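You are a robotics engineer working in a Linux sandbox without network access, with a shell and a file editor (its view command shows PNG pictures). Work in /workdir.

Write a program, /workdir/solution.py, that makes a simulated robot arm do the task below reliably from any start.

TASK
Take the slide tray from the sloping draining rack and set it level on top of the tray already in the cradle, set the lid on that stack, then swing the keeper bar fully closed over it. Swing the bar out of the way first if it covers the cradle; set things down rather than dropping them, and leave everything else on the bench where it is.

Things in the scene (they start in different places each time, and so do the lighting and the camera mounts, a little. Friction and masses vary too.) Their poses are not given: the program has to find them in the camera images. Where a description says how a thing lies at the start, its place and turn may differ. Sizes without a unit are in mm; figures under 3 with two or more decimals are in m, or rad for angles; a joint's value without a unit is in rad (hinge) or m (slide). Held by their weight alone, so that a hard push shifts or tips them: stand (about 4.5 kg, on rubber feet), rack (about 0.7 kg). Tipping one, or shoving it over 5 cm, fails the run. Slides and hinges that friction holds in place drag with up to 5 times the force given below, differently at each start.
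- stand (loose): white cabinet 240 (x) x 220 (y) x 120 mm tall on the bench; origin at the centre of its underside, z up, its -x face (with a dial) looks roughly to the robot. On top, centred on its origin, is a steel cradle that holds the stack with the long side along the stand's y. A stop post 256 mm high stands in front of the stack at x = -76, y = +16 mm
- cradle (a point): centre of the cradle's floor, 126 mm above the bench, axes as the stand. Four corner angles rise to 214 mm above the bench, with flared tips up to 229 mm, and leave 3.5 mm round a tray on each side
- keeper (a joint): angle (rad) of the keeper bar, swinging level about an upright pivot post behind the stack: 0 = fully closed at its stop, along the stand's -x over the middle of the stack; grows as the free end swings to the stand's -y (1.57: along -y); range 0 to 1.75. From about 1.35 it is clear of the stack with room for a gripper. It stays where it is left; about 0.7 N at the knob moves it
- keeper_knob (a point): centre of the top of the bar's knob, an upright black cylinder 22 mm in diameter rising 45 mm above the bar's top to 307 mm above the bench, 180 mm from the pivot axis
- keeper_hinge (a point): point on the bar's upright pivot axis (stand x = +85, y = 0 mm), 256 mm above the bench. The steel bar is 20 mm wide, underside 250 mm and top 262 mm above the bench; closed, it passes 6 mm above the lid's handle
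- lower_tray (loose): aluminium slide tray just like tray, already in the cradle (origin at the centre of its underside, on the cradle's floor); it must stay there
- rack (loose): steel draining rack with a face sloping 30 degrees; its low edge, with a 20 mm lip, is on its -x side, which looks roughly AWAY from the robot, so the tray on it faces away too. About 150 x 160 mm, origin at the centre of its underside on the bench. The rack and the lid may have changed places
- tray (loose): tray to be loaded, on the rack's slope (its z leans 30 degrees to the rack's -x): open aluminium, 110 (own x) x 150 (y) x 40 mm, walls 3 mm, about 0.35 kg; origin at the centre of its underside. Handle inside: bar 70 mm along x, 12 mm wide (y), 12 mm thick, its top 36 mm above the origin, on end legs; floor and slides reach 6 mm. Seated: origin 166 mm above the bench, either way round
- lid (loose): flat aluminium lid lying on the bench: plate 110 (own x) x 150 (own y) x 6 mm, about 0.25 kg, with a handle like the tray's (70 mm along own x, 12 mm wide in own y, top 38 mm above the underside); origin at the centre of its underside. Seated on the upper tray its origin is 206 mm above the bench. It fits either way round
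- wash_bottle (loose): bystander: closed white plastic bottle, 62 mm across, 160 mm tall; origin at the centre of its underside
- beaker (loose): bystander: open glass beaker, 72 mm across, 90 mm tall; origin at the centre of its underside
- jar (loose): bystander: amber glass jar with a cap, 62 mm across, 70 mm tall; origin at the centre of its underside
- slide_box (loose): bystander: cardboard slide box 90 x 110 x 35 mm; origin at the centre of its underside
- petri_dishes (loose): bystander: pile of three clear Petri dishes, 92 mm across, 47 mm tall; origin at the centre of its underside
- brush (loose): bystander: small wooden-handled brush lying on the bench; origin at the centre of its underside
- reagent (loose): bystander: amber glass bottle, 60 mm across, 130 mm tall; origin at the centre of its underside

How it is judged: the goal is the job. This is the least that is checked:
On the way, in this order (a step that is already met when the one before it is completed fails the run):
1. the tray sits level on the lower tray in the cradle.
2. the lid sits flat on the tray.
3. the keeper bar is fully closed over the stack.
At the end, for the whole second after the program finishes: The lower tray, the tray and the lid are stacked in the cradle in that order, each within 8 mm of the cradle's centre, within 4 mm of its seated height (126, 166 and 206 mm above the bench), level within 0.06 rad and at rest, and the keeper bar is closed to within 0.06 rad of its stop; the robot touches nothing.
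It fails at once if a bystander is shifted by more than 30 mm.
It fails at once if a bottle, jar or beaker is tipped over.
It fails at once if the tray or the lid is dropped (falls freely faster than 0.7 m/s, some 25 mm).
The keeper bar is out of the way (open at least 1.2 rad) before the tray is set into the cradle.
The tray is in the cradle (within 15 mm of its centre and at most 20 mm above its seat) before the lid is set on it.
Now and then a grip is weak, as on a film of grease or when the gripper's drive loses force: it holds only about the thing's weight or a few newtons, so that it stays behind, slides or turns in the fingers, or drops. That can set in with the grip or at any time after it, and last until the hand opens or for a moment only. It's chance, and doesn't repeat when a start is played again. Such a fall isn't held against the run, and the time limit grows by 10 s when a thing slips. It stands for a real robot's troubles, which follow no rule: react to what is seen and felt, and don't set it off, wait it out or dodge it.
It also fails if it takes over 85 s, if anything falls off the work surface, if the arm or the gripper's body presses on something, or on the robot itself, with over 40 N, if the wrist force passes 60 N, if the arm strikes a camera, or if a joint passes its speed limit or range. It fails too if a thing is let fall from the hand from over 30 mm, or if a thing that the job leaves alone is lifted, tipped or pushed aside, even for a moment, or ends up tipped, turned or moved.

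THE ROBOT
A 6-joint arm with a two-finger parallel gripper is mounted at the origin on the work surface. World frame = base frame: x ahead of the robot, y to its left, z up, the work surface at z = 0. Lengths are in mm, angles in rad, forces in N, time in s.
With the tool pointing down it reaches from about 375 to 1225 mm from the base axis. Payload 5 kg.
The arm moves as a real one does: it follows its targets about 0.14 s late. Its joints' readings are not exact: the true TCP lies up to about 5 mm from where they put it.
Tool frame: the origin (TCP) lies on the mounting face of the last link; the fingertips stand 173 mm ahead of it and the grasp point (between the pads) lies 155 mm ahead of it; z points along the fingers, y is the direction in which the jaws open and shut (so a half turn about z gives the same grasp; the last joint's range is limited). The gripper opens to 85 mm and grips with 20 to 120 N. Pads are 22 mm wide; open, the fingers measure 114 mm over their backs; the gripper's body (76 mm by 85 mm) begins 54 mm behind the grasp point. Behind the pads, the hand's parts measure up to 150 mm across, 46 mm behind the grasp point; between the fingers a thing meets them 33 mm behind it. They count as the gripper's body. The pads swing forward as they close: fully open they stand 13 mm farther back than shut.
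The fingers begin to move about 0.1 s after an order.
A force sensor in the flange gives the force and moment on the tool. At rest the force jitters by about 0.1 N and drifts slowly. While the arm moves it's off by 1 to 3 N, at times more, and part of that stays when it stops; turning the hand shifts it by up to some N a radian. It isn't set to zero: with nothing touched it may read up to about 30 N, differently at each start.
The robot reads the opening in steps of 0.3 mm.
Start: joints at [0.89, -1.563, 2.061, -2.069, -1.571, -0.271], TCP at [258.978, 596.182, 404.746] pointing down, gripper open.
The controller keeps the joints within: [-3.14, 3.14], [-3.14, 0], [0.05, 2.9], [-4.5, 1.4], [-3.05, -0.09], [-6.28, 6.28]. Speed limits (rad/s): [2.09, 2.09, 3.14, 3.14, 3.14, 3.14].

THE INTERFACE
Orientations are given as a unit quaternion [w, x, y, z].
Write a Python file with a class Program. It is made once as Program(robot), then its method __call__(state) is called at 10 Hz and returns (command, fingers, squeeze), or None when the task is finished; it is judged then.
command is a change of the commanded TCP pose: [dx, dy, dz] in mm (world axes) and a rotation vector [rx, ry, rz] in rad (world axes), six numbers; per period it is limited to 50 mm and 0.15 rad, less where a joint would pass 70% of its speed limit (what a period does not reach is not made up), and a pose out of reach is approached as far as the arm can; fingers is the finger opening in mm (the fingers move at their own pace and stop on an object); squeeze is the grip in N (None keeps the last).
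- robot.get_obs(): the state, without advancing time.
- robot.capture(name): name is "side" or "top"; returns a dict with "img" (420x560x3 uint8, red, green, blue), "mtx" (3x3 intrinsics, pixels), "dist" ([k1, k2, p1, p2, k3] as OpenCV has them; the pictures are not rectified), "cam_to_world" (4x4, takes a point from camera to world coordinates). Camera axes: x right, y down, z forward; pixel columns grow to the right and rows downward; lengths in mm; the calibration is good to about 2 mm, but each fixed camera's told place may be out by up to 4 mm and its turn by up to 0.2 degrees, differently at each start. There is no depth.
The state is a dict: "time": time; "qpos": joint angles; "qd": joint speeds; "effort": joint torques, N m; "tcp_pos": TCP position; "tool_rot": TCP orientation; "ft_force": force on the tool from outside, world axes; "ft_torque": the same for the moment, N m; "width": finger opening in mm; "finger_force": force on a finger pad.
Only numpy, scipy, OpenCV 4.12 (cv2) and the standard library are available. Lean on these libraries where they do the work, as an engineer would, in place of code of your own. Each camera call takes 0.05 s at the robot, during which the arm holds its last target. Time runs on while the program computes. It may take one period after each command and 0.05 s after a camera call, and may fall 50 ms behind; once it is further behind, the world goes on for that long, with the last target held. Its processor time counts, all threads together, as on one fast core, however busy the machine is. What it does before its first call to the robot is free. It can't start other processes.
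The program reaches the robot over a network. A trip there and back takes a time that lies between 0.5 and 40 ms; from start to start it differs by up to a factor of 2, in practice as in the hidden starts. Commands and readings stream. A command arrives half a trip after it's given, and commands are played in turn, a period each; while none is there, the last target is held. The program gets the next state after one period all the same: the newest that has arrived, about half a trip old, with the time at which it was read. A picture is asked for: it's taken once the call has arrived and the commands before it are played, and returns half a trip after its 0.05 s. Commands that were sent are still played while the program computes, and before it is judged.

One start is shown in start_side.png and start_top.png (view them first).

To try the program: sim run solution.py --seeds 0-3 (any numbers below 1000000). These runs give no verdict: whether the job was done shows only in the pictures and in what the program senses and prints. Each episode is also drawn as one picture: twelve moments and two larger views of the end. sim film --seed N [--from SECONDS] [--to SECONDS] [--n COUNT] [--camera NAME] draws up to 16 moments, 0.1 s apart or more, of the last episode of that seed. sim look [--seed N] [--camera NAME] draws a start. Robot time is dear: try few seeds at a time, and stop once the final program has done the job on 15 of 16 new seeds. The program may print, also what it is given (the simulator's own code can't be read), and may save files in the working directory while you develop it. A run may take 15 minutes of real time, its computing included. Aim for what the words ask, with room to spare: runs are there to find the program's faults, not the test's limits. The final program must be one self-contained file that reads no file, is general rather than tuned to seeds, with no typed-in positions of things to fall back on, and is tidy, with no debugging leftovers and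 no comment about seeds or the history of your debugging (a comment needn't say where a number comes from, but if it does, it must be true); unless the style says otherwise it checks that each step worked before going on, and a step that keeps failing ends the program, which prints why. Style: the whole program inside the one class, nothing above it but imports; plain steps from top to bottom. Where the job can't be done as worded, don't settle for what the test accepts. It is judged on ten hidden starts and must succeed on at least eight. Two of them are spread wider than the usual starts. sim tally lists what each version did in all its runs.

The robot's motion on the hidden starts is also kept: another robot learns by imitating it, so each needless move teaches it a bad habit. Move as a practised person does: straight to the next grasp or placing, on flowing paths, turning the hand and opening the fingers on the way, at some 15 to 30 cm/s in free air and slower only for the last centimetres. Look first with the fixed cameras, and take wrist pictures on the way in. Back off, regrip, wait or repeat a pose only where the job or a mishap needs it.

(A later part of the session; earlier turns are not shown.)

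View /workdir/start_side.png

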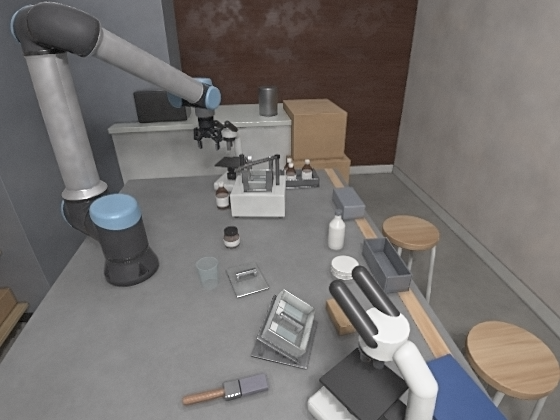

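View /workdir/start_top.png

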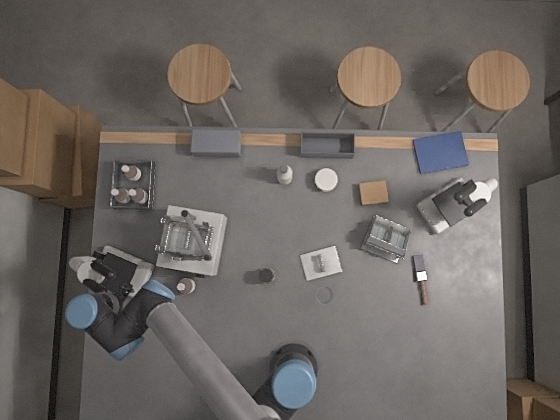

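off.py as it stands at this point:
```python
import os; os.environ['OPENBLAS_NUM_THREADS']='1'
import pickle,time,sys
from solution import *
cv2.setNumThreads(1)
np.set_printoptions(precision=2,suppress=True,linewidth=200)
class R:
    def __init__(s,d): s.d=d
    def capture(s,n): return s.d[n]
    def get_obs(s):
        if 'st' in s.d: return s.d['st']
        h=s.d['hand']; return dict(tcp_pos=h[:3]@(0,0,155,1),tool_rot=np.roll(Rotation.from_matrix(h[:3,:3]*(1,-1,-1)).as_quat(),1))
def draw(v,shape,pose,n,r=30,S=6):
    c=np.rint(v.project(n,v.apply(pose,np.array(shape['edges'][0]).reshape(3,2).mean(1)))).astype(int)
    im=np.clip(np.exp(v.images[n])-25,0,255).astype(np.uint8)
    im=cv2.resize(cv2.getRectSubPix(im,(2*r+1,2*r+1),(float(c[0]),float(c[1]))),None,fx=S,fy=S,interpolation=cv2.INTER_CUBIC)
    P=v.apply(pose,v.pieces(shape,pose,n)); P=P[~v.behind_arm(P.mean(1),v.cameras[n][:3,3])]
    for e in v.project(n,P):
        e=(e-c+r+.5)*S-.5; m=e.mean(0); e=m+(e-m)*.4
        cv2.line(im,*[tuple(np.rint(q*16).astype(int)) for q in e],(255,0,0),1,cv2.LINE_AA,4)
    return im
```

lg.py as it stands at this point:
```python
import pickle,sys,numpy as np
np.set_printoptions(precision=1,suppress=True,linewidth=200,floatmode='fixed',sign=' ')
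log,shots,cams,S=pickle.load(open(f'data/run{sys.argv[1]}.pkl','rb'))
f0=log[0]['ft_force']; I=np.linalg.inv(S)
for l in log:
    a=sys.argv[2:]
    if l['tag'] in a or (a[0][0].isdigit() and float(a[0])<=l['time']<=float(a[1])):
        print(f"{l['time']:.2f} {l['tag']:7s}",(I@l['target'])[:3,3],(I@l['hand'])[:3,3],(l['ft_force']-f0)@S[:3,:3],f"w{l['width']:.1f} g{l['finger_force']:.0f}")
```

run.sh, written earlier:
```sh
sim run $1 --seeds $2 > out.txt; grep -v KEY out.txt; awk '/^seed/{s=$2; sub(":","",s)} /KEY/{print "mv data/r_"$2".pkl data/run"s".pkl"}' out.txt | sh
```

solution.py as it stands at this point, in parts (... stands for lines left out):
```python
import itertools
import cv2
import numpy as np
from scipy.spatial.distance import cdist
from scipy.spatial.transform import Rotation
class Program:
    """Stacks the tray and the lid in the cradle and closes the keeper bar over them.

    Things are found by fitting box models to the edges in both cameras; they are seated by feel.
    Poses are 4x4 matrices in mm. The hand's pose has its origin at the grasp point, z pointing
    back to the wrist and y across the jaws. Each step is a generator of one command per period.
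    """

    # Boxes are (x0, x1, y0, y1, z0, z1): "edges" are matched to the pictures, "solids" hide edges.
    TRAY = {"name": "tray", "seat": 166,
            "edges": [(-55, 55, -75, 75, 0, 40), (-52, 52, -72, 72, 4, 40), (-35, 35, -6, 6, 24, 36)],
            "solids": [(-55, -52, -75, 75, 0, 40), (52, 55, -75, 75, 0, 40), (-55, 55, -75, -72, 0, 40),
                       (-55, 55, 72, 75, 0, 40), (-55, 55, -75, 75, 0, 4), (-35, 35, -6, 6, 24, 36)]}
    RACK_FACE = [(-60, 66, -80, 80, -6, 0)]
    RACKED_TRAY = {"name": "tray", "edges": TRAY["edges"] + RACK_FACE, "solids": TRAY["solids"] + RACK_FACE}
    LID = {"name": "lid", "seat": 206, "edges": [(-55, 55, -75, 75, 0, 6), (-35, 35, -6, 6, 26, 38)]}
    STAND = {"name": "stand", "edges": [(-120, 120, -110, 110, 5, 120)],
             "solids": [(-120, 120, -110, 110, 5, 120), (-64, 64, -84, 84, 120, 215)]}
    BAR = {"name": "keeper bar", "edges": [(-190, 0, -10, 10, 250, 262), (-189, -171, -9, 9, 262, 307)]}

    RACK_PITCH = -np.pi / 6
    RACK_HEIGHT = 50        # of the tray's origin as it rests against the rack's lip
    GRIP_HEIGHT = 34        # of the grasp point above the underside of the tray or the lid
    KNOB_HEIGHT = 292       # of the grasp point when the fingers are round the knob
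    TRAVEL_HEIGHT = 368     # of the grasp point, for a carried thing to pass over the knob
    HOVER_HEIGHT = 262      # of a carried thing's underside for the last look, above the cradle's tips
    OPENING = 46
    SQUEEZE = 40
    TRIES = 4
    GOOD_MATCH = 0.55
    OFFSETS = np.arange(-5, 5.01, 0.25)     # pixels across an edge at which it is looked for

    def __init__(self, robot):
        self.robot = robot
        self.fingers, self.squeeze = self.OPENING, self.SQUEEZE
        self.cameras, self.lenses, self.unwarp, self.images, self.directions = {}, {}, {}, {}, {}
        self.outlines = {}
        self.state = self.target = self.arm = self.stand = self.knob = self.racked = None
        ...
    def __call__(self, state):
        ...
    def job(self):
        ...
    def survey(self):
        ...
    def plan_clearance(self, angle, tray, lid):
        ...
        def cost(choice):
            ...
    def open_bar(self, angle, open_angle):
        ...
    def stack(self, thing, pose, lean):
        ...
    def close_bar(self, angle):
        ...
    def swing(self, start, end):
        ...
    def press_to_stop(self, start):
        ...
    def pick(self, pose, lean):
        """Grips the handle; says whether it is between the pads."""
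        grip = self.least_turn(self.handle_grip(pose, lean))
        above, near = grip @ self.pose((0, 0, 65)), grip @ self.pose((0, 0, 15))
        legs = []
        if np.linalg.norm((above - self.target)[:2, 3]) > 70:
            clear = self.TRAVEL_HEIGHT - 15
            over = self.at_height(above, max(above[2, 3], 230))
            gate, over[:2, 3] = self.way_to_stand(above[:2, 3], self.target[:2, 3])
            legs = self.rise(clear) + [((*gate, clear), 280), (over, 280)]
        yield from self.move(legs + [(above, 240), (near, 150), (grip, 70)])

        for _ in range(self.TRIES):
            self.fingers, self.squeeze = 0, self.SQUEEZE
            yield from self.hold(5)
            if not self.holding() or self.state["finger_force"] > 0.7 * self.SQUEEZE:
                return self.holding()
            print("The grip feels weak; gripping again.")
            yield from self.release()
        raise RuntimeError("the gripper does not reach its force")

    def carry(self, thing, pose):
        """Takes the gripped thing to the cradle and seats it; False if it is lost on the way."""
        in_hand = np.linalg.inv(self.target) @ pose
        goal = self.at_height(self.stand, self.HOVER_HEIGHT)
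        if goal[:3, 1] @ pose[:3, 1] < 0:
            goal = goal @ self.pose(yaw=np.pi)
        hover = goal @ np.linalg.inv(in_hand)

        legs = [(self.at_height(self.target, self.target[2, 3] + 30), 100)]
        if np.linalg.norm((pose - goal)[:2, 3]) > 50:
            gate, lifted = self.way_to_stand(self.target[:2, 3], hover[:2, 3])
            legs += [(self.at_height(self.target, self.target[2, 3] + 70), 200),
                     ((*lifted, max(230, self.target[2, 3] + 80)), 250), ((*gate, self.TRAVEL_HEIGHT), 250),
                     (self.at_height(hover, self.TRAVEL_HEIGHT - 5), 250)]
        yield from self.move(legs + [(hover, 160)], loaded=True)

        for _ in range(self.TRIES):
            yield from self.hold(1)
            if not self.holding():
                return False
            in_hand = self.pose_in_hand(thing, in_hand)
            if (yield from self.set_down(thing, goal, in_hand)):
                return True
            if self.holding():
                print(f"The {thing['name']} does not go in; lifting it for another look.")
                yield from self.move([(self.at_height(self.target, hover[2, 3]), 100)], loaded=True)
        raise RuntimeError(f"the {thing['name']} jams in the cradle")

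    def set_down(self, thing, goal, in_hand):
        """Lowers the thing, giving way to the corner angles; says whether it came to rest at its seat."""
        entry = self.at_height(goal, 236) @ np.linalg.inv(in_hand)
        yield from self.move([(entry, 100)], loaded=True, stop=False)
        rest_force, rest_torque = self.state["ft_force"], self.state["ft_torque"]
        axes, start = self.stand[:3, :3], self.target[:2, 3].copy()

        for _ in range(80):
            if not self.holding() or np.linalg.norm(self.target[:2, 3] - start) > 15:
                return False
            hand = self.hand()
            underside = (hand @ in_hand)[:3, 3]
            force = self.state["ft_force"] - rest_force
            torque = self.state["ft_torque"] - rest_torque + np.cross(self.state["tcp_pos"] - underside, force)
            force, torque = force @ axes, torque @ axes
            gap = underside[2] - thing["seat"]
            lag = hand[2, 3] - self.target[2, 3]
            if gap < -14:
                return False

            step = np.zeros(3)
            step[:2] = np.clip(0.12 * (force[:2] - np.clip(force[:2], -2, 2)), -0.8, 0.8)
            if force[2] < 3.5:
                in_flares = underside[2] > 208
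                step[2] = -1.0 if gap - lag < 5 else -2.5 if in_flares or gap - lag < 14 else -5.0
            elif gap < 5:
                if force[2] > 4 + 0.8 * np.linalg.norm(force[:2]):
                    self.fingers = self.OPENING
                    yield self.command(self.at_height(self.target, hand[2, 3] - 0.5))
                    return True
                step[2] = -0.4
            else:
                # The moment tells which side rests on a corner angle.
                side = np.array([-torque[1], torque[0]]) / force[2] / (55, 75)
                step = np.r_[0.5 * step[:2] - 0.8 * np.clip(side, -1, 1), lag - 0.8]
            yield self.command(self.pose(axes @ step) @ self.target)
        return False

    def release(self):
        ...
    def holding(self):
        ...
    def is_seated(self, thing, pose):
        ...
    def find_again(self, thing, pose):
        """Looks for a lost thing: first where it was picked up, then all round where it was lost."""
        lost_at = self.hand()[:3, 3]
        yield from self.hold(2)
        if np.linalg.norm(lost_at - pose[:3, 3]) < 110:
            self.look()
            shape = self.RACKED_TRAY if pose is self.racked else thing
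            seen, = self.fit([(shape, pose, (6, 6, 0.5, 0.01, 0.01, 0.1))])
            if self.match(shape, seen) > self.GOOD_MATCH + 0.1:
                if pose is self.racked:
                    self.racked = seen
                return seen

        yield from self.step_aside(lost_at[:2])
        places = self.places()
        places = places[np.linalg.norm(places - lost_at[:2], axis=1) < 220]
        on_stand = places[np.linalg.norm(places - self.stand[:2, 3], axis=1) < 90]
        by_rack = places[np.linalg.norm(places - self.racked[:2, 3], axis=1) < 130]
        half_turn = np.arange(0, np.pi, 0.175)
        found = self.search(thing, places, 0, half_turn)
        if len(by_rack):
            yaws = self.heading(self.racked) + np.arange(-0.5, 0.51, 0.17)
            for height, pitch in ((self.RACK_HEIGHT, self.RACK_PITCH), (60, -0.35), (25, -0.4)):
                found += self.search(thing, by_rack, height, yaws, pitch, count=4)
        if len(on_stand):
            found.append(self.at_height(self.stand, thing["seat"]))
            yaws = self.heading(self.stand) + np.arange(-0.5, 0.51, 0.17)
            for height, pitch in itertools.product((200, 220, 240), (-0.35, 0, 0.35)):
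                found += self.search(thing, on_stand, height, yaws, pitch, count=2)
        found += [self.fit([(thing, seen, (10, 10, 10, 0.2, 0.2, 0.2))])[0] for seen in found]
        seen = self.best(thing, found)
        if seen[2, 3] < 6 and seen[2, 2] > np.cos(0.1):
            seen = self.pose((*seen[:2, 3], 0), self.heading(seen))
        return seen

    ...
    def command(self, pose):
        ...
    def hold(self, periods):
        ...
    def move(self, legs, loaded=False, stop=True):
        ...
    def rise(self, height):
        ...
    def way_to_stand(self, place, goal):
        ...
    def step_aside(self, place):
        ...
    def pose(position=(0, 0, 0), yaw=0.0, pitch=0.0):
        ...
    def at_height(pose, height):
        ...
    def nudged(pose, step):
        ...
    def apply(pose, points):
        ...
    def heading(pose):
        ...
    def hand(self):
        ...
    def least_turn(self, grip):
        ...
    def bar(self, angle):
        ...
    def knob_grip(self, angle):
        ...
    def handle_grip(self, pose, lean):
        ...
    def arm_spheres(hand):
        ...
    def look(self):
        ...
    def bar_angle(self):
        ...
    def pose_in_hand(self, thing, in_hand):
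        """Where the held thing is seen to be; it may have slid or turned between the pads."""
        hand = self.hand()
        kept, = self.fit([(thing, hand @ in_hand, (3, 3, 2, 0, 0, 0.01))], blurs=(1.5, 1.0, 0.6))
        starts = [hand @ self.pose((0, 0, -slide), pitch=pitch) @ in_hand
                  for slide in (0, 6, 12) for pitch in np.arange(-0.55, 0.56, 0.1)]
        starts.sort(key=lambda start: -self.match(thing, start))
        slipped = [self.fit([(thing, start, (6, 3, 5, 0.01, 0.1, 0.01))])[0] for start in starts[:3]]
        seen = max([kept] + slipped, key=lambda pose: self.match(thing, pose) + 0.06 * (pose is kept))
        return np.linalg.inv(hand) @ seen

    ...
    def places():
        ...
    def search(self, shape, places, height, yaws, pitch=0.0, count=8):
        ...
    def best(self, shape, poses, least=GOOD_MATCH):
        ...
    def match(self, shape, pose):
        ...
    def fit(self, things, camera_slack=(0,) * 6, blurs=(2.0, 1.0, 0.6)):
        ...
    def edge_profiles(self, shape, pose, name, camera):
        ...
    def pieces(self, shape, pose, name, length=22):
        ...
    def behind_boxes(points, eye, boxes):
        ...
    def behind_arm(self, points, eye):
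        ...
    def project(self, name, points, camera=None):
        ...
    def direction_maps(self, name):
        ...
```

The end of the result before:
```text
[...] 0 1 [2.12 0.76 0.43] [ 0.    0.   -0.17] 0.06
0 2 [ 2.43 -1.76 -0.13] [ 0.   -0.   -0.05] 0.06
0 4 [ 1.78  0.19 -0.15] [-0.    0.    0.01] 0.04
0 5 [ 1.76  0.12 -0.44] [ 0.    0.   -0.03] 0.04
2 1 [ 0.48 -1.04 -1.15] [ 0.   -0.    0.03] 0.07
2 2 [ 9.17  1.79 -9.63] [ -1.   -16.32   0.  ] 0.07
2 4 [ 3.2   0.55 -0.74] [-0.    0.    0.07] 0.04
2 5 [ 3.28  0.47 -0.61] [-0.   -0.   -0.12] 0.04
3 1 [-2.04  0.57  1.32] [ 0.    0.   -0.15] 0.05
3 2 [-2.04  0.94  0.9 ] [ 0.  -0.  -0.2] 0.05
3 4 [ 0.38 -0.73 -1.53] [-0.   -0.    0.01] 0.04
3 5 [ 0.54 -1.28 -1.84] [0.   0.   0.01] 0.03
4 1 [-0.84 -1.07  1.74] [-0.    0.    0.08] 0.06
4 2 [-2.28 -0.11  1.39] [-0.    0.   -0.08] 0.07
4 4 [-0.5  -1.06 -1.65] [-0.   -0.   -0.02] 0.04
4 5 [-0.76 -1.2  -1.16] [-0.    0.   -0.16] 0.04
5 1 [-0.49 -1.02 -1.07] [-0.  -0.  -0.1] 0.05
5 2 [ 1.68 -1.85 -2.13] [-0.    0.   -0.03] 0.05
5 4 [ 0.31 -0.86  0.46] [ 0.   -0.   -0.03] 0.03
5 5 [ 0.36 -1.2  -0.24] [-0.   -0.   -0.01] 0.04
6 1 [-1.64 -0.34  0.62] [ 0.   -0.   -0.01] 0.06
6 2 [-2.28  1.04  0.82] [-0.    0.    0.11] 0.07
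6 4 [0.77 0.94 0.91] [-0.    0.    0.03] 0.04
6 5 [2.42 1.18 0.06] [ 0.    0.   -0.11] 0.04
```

```bash
cd /workdir; cat solution.py hook.py > dev.py; sh run.sh dev.py 2,6,11,12,15
```

```text
seed 2: stopped at 38.73 s: the arm or the gripper's body pressed on something with over 40 N (gripper body on keeper_c1) (38.73 s, 1.33 s of it while the program computed)
  peaks (forces smoothed over 0.04 s; joint_speed as a share of its limit): {'wrist_N': 53.97, 'joint_speed': 0.38}
  printed:
    0.1 bar 0.707 m 0.74
    plan [1.55 0.  ] tray [ 143.74 -221.23] lid [   5.91 -529.31] [0.8  0.75 0.88]
    6.4 bar 1.540 m 0.81
    13.6 inhand tray [ 12.05 -10.2  -16.11] [ -1.   -27.09   0.09] 0.59
    17.9 set True [-5.15 -9.5   1.33] F 11.4
    27.1 inhand lid [ 2.25 -7.98 -4.39] [  2.61 -37.09  -0.43] 0.61
    30.8 set False [-11.05  -9.42  10.8 ] F 49.6
    The lid does not go in; lifting it for another look.
    31.8 inhand lid [ 10.62  -2.68 -12.59] [ -0.03 -29.1    1.2 ] 0.66
    37.2 set False [-10.77 -10.02  22.43] F 57.5
    The lid does not go in; lifting it for another look.
    38.1 inhand lid [  9.56  -1.72 -12.97] [  0.49 -26.61   0.6 ] 0.65
seed 6: ran (36.9 s, 1.39 s of it while the program computed)
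  peaks (forces smoothed over 0.04 s; joint_speed as a share of its limit): {'wrist_N': 18.08, 'joint_speed': 0.49}
  printed:
    0.1 bar 1.383 m 0.69
    plan [1.45 0.  ] tray [   0.34 -305.34] lid [ 192.39 -551.95] [0.79 0.7  0.81]
    5.7 bar 1.429 m 0.70
    12.5 inhand tray [-5.76 -7.21 -1.92] [-0.    0.    0.02] 0.52
    16.7 set True [-0.52 -5.75 -0.28] F 17.0
    26.3 inhand lid [-6.84 -3.33 -8.73] [ 0.66 15.98  0.03] 0.58
    28.6 set True [ 1.   -1.4   2.34] F 12.5
    stop True 0.3
    35.5 bar 0.006 m 0.66
    Done: tray and lid are stacked and the keeper bar is closed.
seed 11: ran (39.28 s, 1.27 s of it while the program computed)
  peaks (forces smoothed over 0.04 s; joint_speed as a share of its limit): {'wrist_N': 28.59, 'joint_speed': 0.4}
  printed:
    0.1 bar 1.137 m 0.73
    plan [1.55 0.  ] tray [ 260.52 -776.18] lid [  99.54 -388.27] [0.79 0.69 0.83]
    5.4 bar 1.532 m 0.66
    15.2 inhand tray [ 0.83 -5.65 -2.2 ] [ 0.    0.   -0.07] 0.55
    19.5 set True [ 2.94 -1.65 -1.53] F 34.5
    28.2 inhand lid [-0.35 -3.33 -0.4 ] [-0.   -0.   -0.01] 0.51
    30.4 set True [0.52 0.3  1.06] F 10.5
    stop True 2.6
    37.9 bar -0.002 m 0.72
    Done: tray and lid are stacked and the keeper bar is closed.
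seed 12: ran (37.34 s, 1.34 s of it while the program computed)
  peaks (forces smoothed over 0.04 s; joint_speed as a share of its limit): {'wrist_N': 20.41, 'joint_speed': 0.46}
  printed:
    0.1 bar 1.178 m 0.79
    plan [1.45 0.4 ] tray [ 236.83 -473.8 ] lid [ 169.1  -242.99] [0.8  0.75 0.77]
    5.6 bar 1.423 m 0.69
    13.3 inhand tray [ 1.95 -8.01 -1.91] [ 0.    0.   -0.02] 0.55
    17.8 set True [ 2.35 -5.31 -2.34] F 22.8
    26.1 inhand lid [ 2.01 -4.3  -0.36] [ 0.   -0.    0.04] 0.51
    28.8 set True [-0.58 -3.37  0.98] F 21.8
    stop True 1.5
    36.0 bar 0.011 m 0.72
    Done: tray and lid are stacked and the keeper bar is closed.
seed 15: ran (41.14 s, 1.18 s of it while the program computed)
  peaks (forces smoothed over 0.04 s; joint_speed as a share of its limit): {'wrist_N': 17.4, 'joint_speed': 0.37}
  printed:
    0.1 bar 0.718 m 0.76
    plan [ 1.55 -0.4 ] tray [ 125.3  -517.84] lid [ 189.25 -208.28] [0.82 0.75 0.86]
    5.7 bar 1.535 m 0.69
    13.3 inhand tray [  4.    -4.78 -22.42] [-0.54 -5.38  0.05] 0.61
    17.8 set False [  0.33  -0.69 -14.83] F 1.2
    The tray does not go in; lifting it for another look.
    19.2 inhand tray [ 1.98 -3.42 -1.49] [ 0. -0. -0.] 0.63
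    24.8 set False [  3.27  -4.93 -14.9 ] F 16.5
    The tray does not go in; lifting it for another look.
    26.2 inhand tray [-0.74 -0.29 -0.74] [-0.  0. -0.] 0.63
    31.7 set False [  2.89  -5.75 -14.5 ] F 19.2
    The tray does not go in; lifting it for another look.
    33.1 inhand tray [-0.42  0.39 -0.32] [-0.   -0.   -0.01] 0.63
    38.5 set False [  2.45  -5.24 -14.9 ] F 18.1
    The tray does not go in; lifting it for another look.
    Stopped: the tray jams in the cradle.
seed 2 drawn, picture: /workdir/pics/film_29_2.png
seed 6 drawn, picture: /workdir/pics/film_29_6.png
seed 11 drawn, picture: /workdir/pics/film_29_11.png
seed 12 drawn, picture: /workdir/pics/film_29_12.png
seed 15 drawn, picture: /workdir/pics/film_29_15.png
5 run
```

```bash
cd /workdir; cat > t7.py <<'E'
from off import *
rows=[]
for i in map(int,sys.argv[1:]):
    log,shots,cams,S=pickle.load(open(f'data/run{i}.pkl','rb')); v=Program(R(shots[0])); v.look(); v.cameras=dict(cams); v.stand=S; row=[]
    for sh in v.TRAY,v.LID:
        d=([d for d in shots if d.get('th')==sh['name']] or [d for d in shots if 'th' in d][1:])[0]; sh=v.TRAY if d['th']=='tray' else v.LID
        v.robot=R(d); v.look(); print(i,(np.linalg.inv(S)@v.hand())[:3,3]); row+=[draw(v,sh,v.hand()@d['ih'],n) for n in('top','side')]
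    rows.append(np.hstack(row))
cv2.imwrite('pics/h.png',np.vstack(rows)[...,::-1])
E
python3 t7.py 2 6 12 15; python3 lg.py 6 11.8 13.2
```

View /workdir/pics/h.png

```text
11.80 carry   [  0.1  -2.3 341.8] [  1.7 -33.8 360.7] [ 3.3 -4.4 -1.1] w10.9 g41
11.90 carry   [ -0.0   0.0 327.5] [  0.9 -17.5 355.2] [ 2.4 -4.1 -0.9] w10.9 g41
12.00 carry   [ -0.0   0.0 313.7] [  0.4  -7.0 345.9] [ 2.5 -4.4 -1.1] w10.9 g41
12.10 carry   [ -0.0   0.0 303.9] [  0.1  -1.9 333.3] [ 2.7 -4.7 -1.8] w10.9 g41
12.20 carry   [ -0.0   0.0 298.0] [ -0.1  -0.4 319.8] [ 3.1 -4.8 -2.1] w10.9 g41
12.30 carry   [ -0.0   0.0 296.0] [ -0.2  -0.1 308.7] [ 3.4 -5.1 -2.3] w10.9 g41
12.40 carry   [ -0.0   0.0 296.0] [ -0.2  -0.1 301.0] [ 2.7 -4.9 -2.0] w10.9 g41
12.50 set_down [   0.2    0.3  295.0] [ -0.3  -0.1 297.1] [ 3.4 -4.8 -2.1] w10.9 g41
12.60 set_down [   1.0    1.2  292.0] [ -0.2  -0.1 295.9] [ 3.7 -5.2 -1.6] w10.9 g41
12.70 set_down [   2.2    2.7  287.0] [   0.1    0.2  295.0] [ 3.2 -5.4 -1.7] w10.9 g41
12.80 set_down [   3.6    4.5  281.0] [   0.6    0.9  292.8] [ 2.8 -5.3 -1.7] w10.9 g41
12.90 set_down [   4.8    6.0  275.9] [   1.6    2.1  288.7] [ 2.9 -4.5 -1.9] w10.9 g41
13.00 set_down [   5.5    6.9  272.9] [   2.9    3.7  283.4] [ 2.8 -5.1 -2.1] w10.9 g41
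13.10 set_down [   5.5    6.9  270.4] [   4.0    5.2  278.1] [ 3.2 -5.4 -2.5] w10.9 g41
13.20 set_down [   5.5    6.9  267.9] [   4.9    6.3  274.3] [ 3.4 -4.5 -2.6] w10.9 g41
Traceback (most recent call last):
  File "/workdir/t7.py", line 6, in <module>
    d=([d for d in shots if d.get('th')==sh['name']] or [d for d in shots if 'th' in d][1:])[0]; sh=v.TRAY if d['th']=='tray' else v.LID
      ~~~~~~~~~~~~~~~~~~~~~~~~~~~~~~~~~~~~~~~~~~~~~~~~~~~~~~~~~~~~~~~~~~~~~~~~~~~~~~~~~~~~~~^^^
IndexError: list index out of range
```

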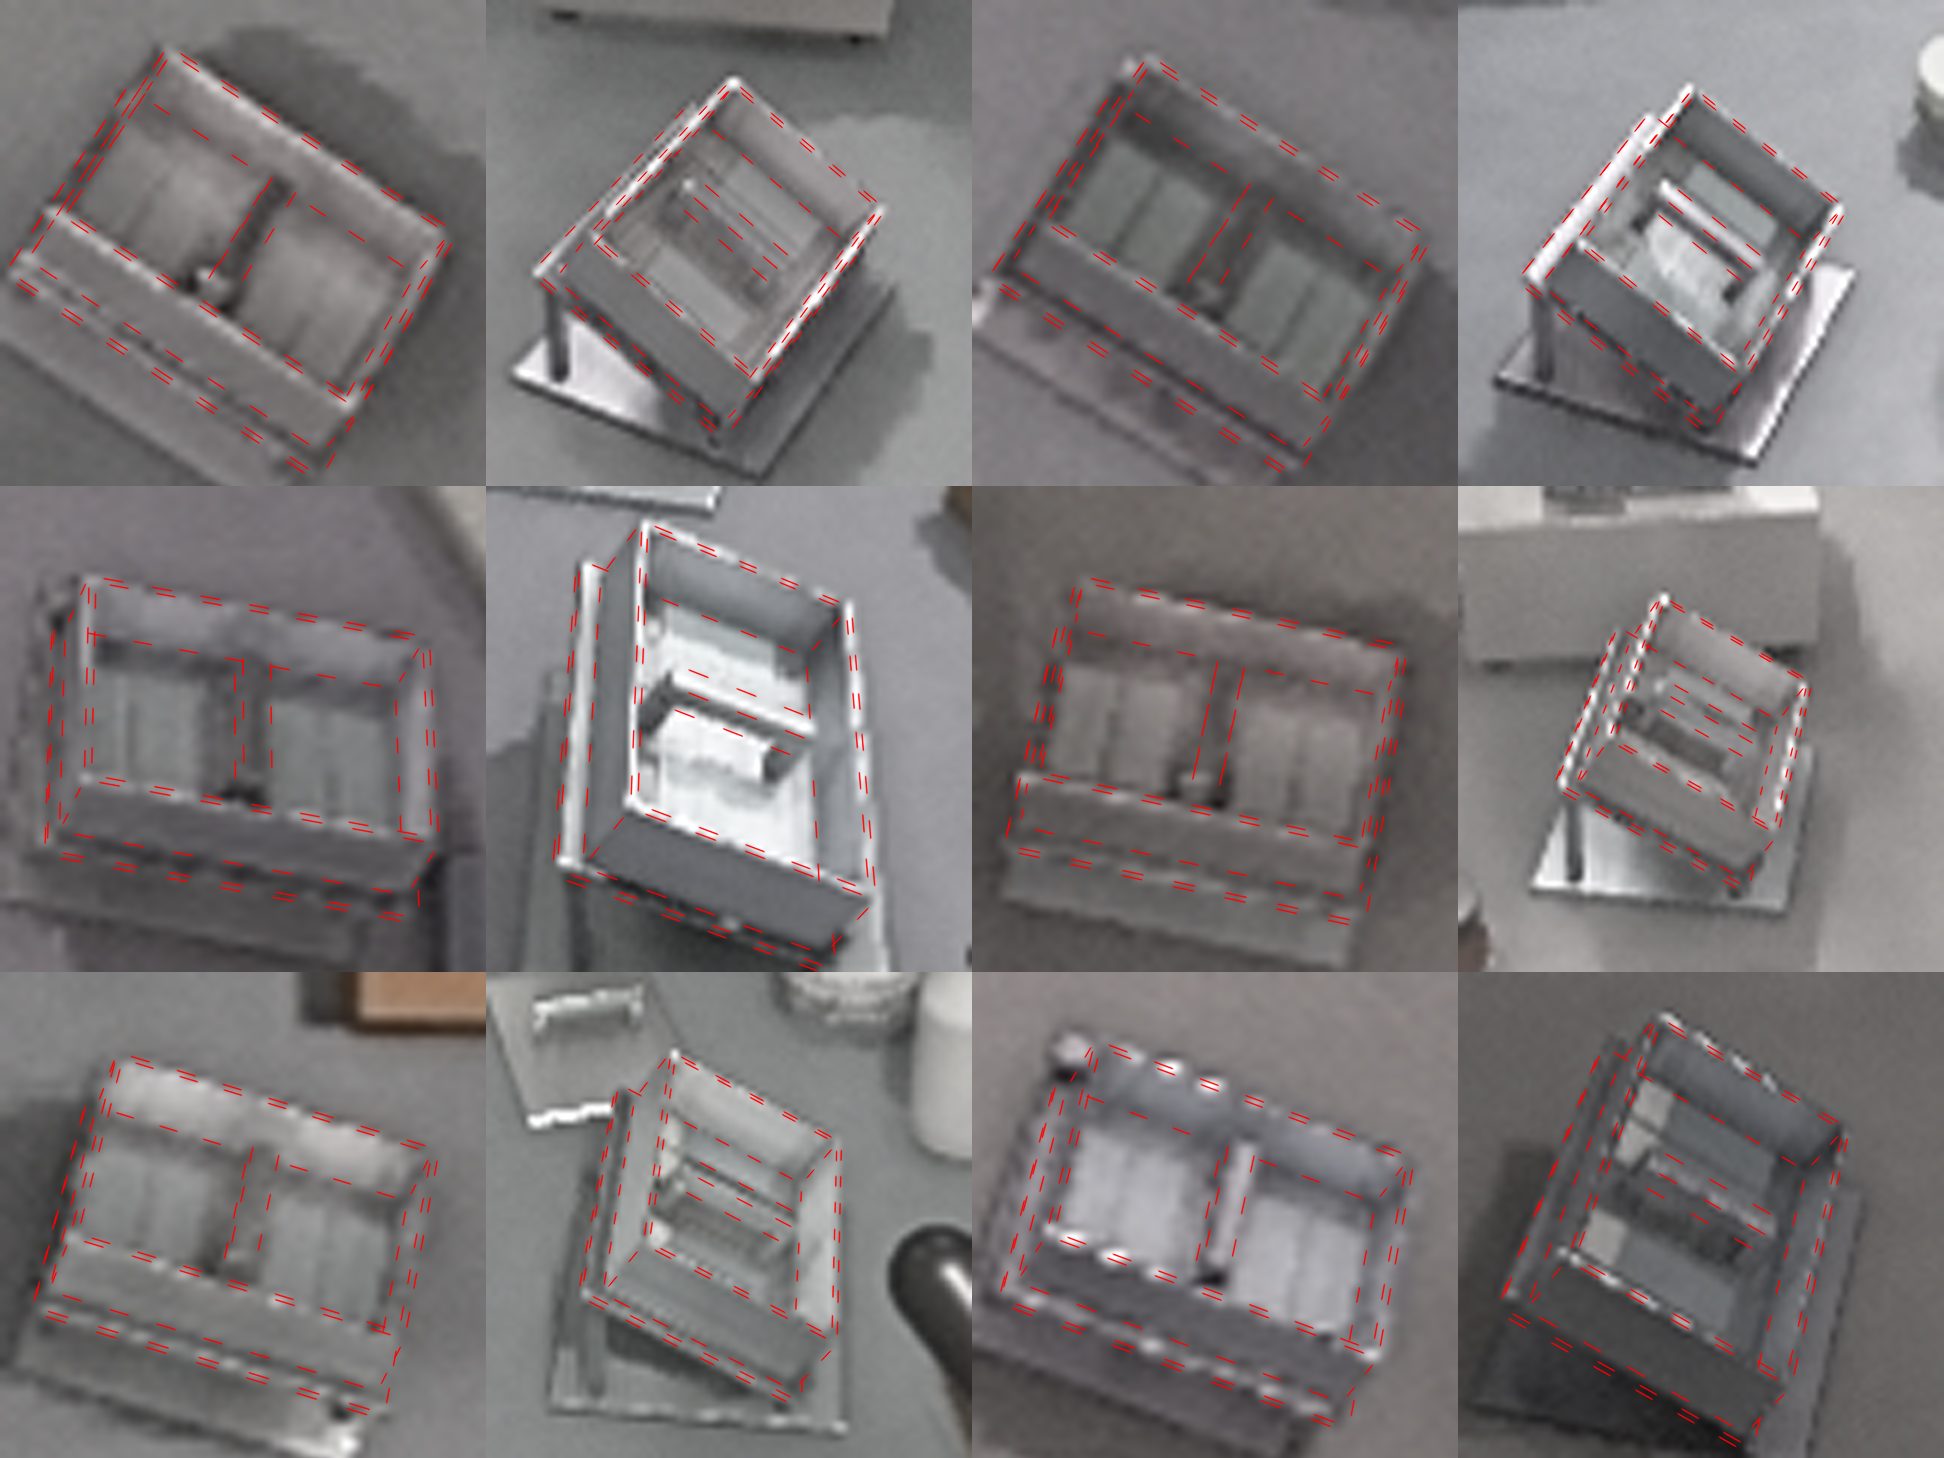

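```bash
cd /workdir; cat > ed.py <<'E'
def ed(*pairs):
    s=open('solution.py').read()
    for a,b in pairs:
        assert s.count(a)==1,(s.count(a),a)
        s=s.replace(a,b)
    open('solution.py','w').write(s)
E
python3 - <<'E'
from ed import ed
ed(('''between the pads."""
        hand = self.hand()''','''between the pads."""
        self.look()
        hand = self.hand()'''),
('''        seen = max([kept] + slipped, key=lambda pose: self.match(thing, pose) + 0.06 * (pose is kept))
        return np.linalg.inv(hand) @ seen''','''        slipped = max(slipped, key=lambda pose: self.match(thing, pose))
        has_slipped = self.match(thing, slipped) > max(self.match(thing, kept) + 0.08, self.SURE_MATCH)
        return np.linalg.inv(hand) @ (slipped if has_slipped else kept)'''),
('    GOOD_MATCH = 0.55\n','    GOOD_MATCH = 0.55\n    SURE_MATCH = 0.65\n'),
('self.GOOD_MATCH + 0.1','self.SURE_MATCH'),
('"seat": 166,','"seat": 166, "max_lean": 0.3,'),('"seat": 206,','"seat": 206, "max_lean": 0.45,'),
('''        entry = self.at_height(goal, 236) @ np.linalg.inv(in_hand)
''','''        lean = np.arctan2(in_hand[2, 0], in_hand[2, 2])
        tilt = np.clip(lean, -thing["max_lean"], thing["max_lean"]) - lean
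        droop = 55 * abs(tilt)
        entry = self.at_height(goal, 236 + droop) @ self.pose(pitch=tilt) @ np.linalg.inv(in_hand)
'''),
('''            gap = underside[2] - thing["seat"]
''','''            gap = underside[2] - droop - thing["seat"]
'''),
('if gap < -14:','if gap + droop < -14:'),
('underside[2] > 208','underside[2] - droop > 208'),
('force[2] > 4 + 0.8','force[2] > 4 + droop + 0.8'),
('''            in_hand = self.pose_in_hand(thing, in_hand)
            if (yield from self.set_down(thing, goal, in_hand)):''','''            if (yield from self.set_down(thing, goal, self.pose_in_hand(thing, in_hand))):'''),
('''hide edges.
''','''hide edges.
    # "max_lean" is how far the hand can lean between the stand's posts when the thing is at its "seat".
'''))
E
cat solution.py hook.py > dev.py; sh run.sh dev.py 1,2,3,6,14,15
```

```text
seed 1: ran (37.63 s, 1.35 s of it while the program computed)
  peaks (forces smoothed over 0.04 s; joint_speed as a share of its limit): {'wrist_N': 14.44, 'joint_speed': 0.47}
  printed:
    0.1 bar 0.918 m 0.71
    plan [1.55 0.  ] tray [  59.54 -633.2 ] lid [  32.04 -325.94] [0.85 0.71 0.81]
    5.7 bar 1.421 m 0.67
    7.2 bar 1.523 m 0.74
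    15.3 inhand tray [ 0.3   1.81 -0.47] [-0.   -0.   -0.07] 0.71
    18.7 set True [0.68 0.27 0.02] F 12.8
    27.1 inhand lid [-0.86  1.53  0.51] [ 0.    0.   -0.02] 0.64
    29.2 set True [0.49 0.22 1.94] F 10.3
    stop True -2.2
    36.3 bar -0.008 m 0.74
    Done: tray and lid are stacked and the keeper bar is closed.
seed 2: ran (37.12 s, 1.34 s of it while the program computed)
  peaks (forces smoothed over 0.04 s; joint_speed as a share of its limit): {'wrist_N': 14.72, 'joint_speed': 0.48}
  printed:
    0.1 bar 0.707 m 0.74
    plan [1.55 0.  ] tray [ 143.74 -221.23] lid [   5.91 -529.31] [0.8  0.75 0.88]
    6.3 bar 1.540 m 0.80
    13.7 inhand tray [ 1.06 -1.21 -1.23] [-0.  0.  0.] 0.75
    17.0 set True [0.61 0.1  0.82] F 11.6
    26.4 inhand lid [ 2.83  1.21 -0.56] [-0.    0.   -0.05] 0.86
    28.6 set True [0.67 0.23 0.9 ] F 9.4
    stop True -0.0
    35.8 bar -0.028 m 0.74
    Done: tray and lid are stacked and the keeper bar is closed.
seed 3: ran (38.86 s, 1.22 s of it while the program computed)
  peaks (forces smoothed over 0.04 s; joint_speed as a share of its limit): {'wrist_N': 22.9, 'joint_speed': 0.42}
  printed:
    0.1 bar 1.215 m 0.79
    plan [1.55 0.  ] tray [  98.02 -527.09] lid [   7.17 -827.49] [0.83 0.75 0.87]
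    5.3 bar 1.540 m 0.80
    13.2 inhand tray [-0.58  0.37  0.63] [ 0.    0.   -0.02] 0.68
    16.5 set True [0.24 0.17 1.57] F 12.0
    27.9 inhand lid [-0.04  0.36 -0.4 ] [-0.    0.    0.01] 0.68
    30.1 set True [0.49 0.29 0.94] F 10.2
    stop True 1.3
    37.5 bar -0.002 m 0.70
    Done: tray and lid are stacked and the keeper bar is closed.
seed 6: ran (35.91 s, 1.23 s of it while the program computed)
  peaks (forces smoothed over 0.04 s; joint_speed as a share of its limit): {'wrist_N': 18.08, 'joint_speed': 0.49}
  printed:
    0.1 bar 1.383 m 0.69
    plan [1.45 0.  ] tray [   0.34 -305.34] lid [ 192.39 -551.95] [0.79 0.7  0.81]
    5.5 bar 1.429 m 0.70
    12.5 inhand tray [-1.41 -0.11  0.21] [-0.    0.    0.04] 0.72
    15.7 set True [0.51 0.22 1.92] F 11.1
    25.5 inhand lid [1.04 1.88 0.25] [-0.   -0.    0.04] 0.59
    27.7 set True [0.77 0.35 1.25] F 13.6
    stop True 0.3
    34.6 bar 0.030 m 0.65
    Done: tray and lid are stacked and the keeper bar is closed.
seed 14: ran (37.93 s, 1.26 s of it while the program computed)
  peaks (forces smoothed over 0.04 s; joint_speed as a share of its limit): {'wrist_N': 20.63, 'joint_speed': 0.38}
  printed:
    0.1 bar 0.630 m 0.73
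    plan [1.68 0.  ] tray [-135.21 -649.14] lid [  58.19 -265.63] [0.81 0.71 0.75]
    6.2 bar 1.647 m 0.70
    15.0 inhand tray [-1.47 -2.92 -0.32] [-0.    0.    0.11] 0.72
    18.4 set True [ 0.26 -0.05 -0.38] F 10.3
    26.9 inhand lid [ 0.08 -0.63  1.31] [-0.   -0.   -0.06] 0.76
    29.0 set True [0.78 0.14 2.45] F 15.1
    stop True 2.4
    36.6 bar 0.017 m 0.76
    Done: tray and lid are stacked and the keeper bar is closed.
seed 15: ran (36.58 s, 1.32 s of it while the program computed)
  peaks (forces smoothed over 0.04 s; joint_speed as a share of its limit): {'wrist_N': 21.44, 'joint_speed': 0.5}
  printed:
    0.1 bar 0.718 m 0.76
    plan [ 1.55 -0.4 ] tray [ 125.3  -517.84] lid [ 189.25 -208.28] [0.82 0.75 0.86]
    5.7 bar 1.535 m 0.70
    13.4 inhand tray [-0.87  1.24  1.16] [-0.   -0.   -0.03] 0.75
    16.8 set True [0.93 0.62 1.58] F 18.8
    25.3 inhand lid [-2.37 -0.63 -0.05] [ 0.    0.   -0.08] 0.76
    27.7 set True [0.67 0.43 0.44] F 15.4
    stop True 2.8
    35.2 bar -0.008 m 0.73
    Done: tray and lid are stacked and the keeper bar is closed.
seed 1 drawn, picture: /workdir/pics/film_35_1.png
seed 2 drawn, picture: /workdir/pics/film_35_2.png
seed 3 drawn, picture: /workdir/pics/film_35_3.png
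seed 6 drawn, picture: /workdir/pics/film_35_6.png
seed 14 drawn, picture: /workdir/pics/film_35_14.png
seed 15 drawn, picture: /workdir/pics/film_35_15.png
6 run
```

View /workdir/pics/film_35_15.png

```bash
cd /workdir; sim tally; cat > pl.py <<'E'
from off import *
rows=[]
for i in sys.argv[1:]:
    log,shots,cams,S=pickle.load(open(f'data/run{i}.pkl','rb')); im=np.full((260,1600,3),255,np.uint8)
    t=np.array([l['time'] for l in log]); p=np.array([l['hand'][:3,3] for l in log]); F=np.array([l['ft_force'] for l in log]); k=1590/t[-1]
    v=np.r_[0,np.linalg.norm(np.diff(p,axis=0),axis=1)/np.maximum(np.diff(t),.05)]
    for y in(100,200,300): cv2.line(im,(0,250-int(y*.6)),(1600,250-int(y*.6)),(220,)*3)
    for y,c in((v,(255,0,0)),(p[:,2],(0,150,0)),(np.linalg.norm(F-F[0],axis=1)*10,(0,0,255)),(np.array([l['width'] for l in log]),(0,0,0))):
        cv2.polylines(im,[np.c_[t*k,250-y*.6].astype(np.int32)],False,c,1,cv2.LINE_AA)
    for s in range(0,int(t[-1]),5): cv2.putText(im,str(s),(int(s*k),12),0,.4,0)
    rows.append(im); print(i,np.array([l['qpos'] for l in log])[:,5].min(),np.array([l['qpos'] for l in log])[:,5].max())
cv2.imwrite('pics/p.png',np.vstack(rows))
E
python3 pl.py 2 3 14 15
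cat > t8.py <<'E'
from off import *
rows=[]
for i,k in ((1,1),(14,1),(6,-1),(2,-1)):
    log,shots,cams,S=pickle.load(open(f'data/run{i}.pkl','rb')); v=Program(R(shots[0])); v.look(); v.cameras=dict(cams); v.stand=S
    v.robot=R(shots[k]); v.look(); a=v.bar_angle(); rows.append(np.vstack([draw(v,v.BAR,v.bar(a),n) for n in('top','side')]))
    if i==1: print([(round(a,2),round(float(v.match(v.BAR,v.bar(a))),2)) for a in np.arange(1.35,1.62,.015).tolist()])
cv2.imwrite('pics/h.png',np.hstack(rows)[...,::-1])
E
python3 t8.py
```

View /workdir/pics/p.png

View /workdir/pics/h.png

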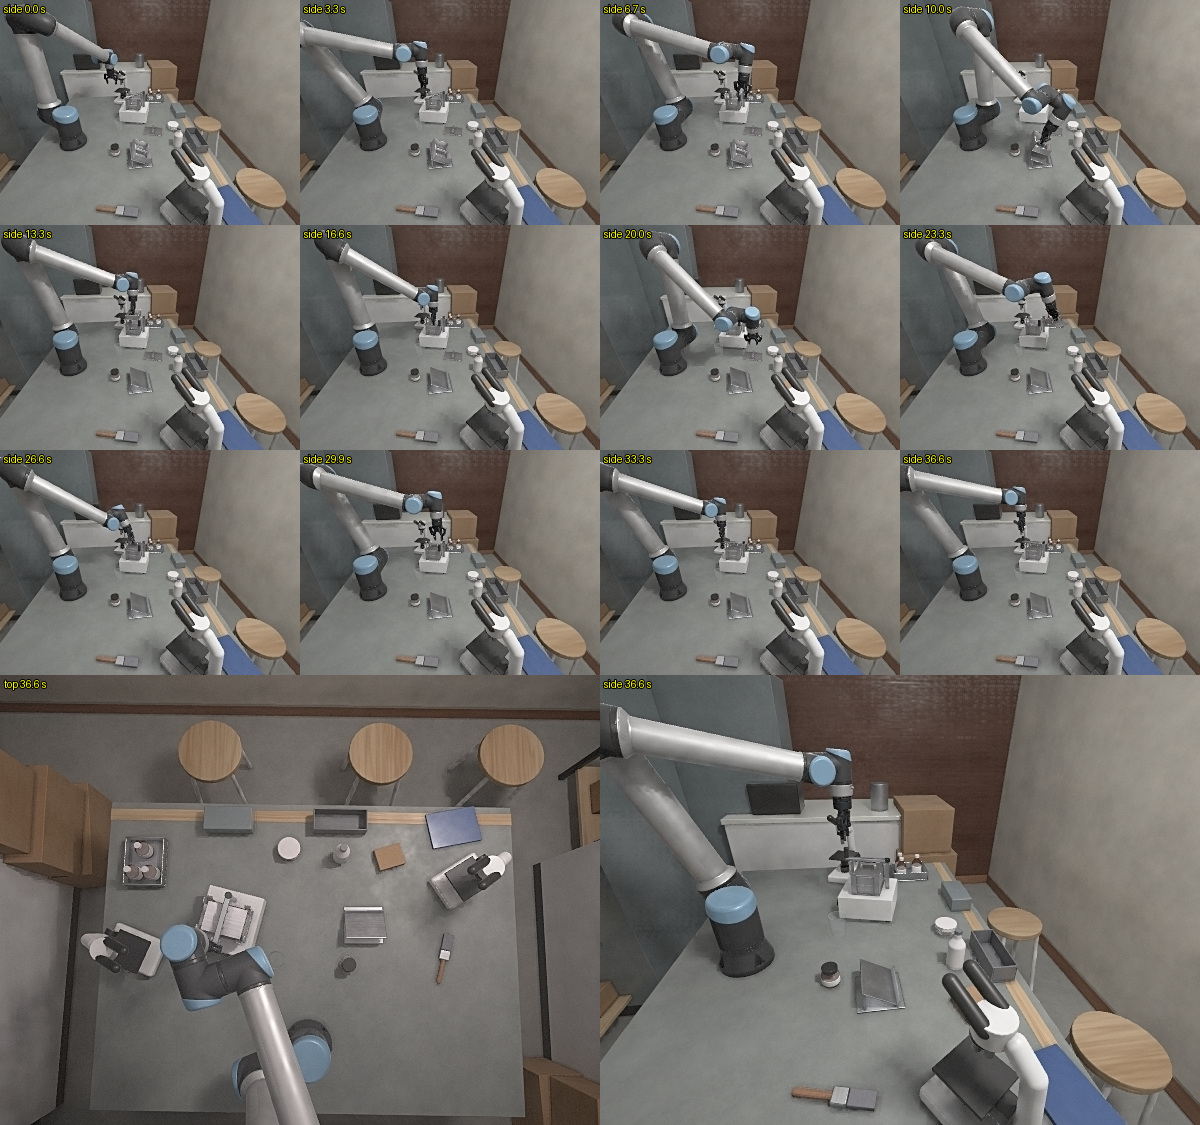

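```text
version 1, grab.py: 2 runs, on seeds 0-1; peak wrist force 0 N, highest fall 0 mm, largest shift of a thing to be left alone 0 mm
version 2, grab.py: 14 runs, on seeds 2-15; peak wrist force 0 N, highest fall 0 mm, largest shift of a thing to be left alone 0 mm
version 3, dev.py: 3 runs, on seeds 0-2; peak wrist force 48 N, highest fall 11 mm, largest shift of a thing to be left alone 0 mm
version 4, dev.py: 5 runs, on seeds 2-6; peak wrist force 61 N, highest fall 9 mm, largest shift of a thing to be left alone 0 mm
version 5, dev.py: 5 runs, on seeds 2,6,11-12,15; peak wrist force 54 N, highest fall 4 mm, largest shift of a thing to be left alone 0 mm
version 6, dev.py: 6 runs, on seeds 1-3,6,14-15; peak wrist force 23 N, highest fall 0 mm, largest shift of a thing to be left alone 0 mm
The program as it stands hasn't run.
2 -1.5893589109679116 0.38308198606066807
3 -4.359407735892537 0.5831912083083546
14 -3.5990998005094172 0.2504580161731691
15 -1.7477935234480828 0.6389813450694944
[(1.35, 0.52), (1.36, 0.56), (1.38, 0.61), (1.39, 0.67), (1.41, 0.7), (1.42, 0.68), (1.44, 0.68), (1.45, 0.59), (1.47, 0.6), (1.48, 0.61), (1.5, 0.64), (1.51, 0.66), (1.53, 0.7), (1.54, 0.67), (1.56, 0.62), (1.57, 0.58), (1.59, 0.58), (1.6, 0.6), (1.62, 0.6)]
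```

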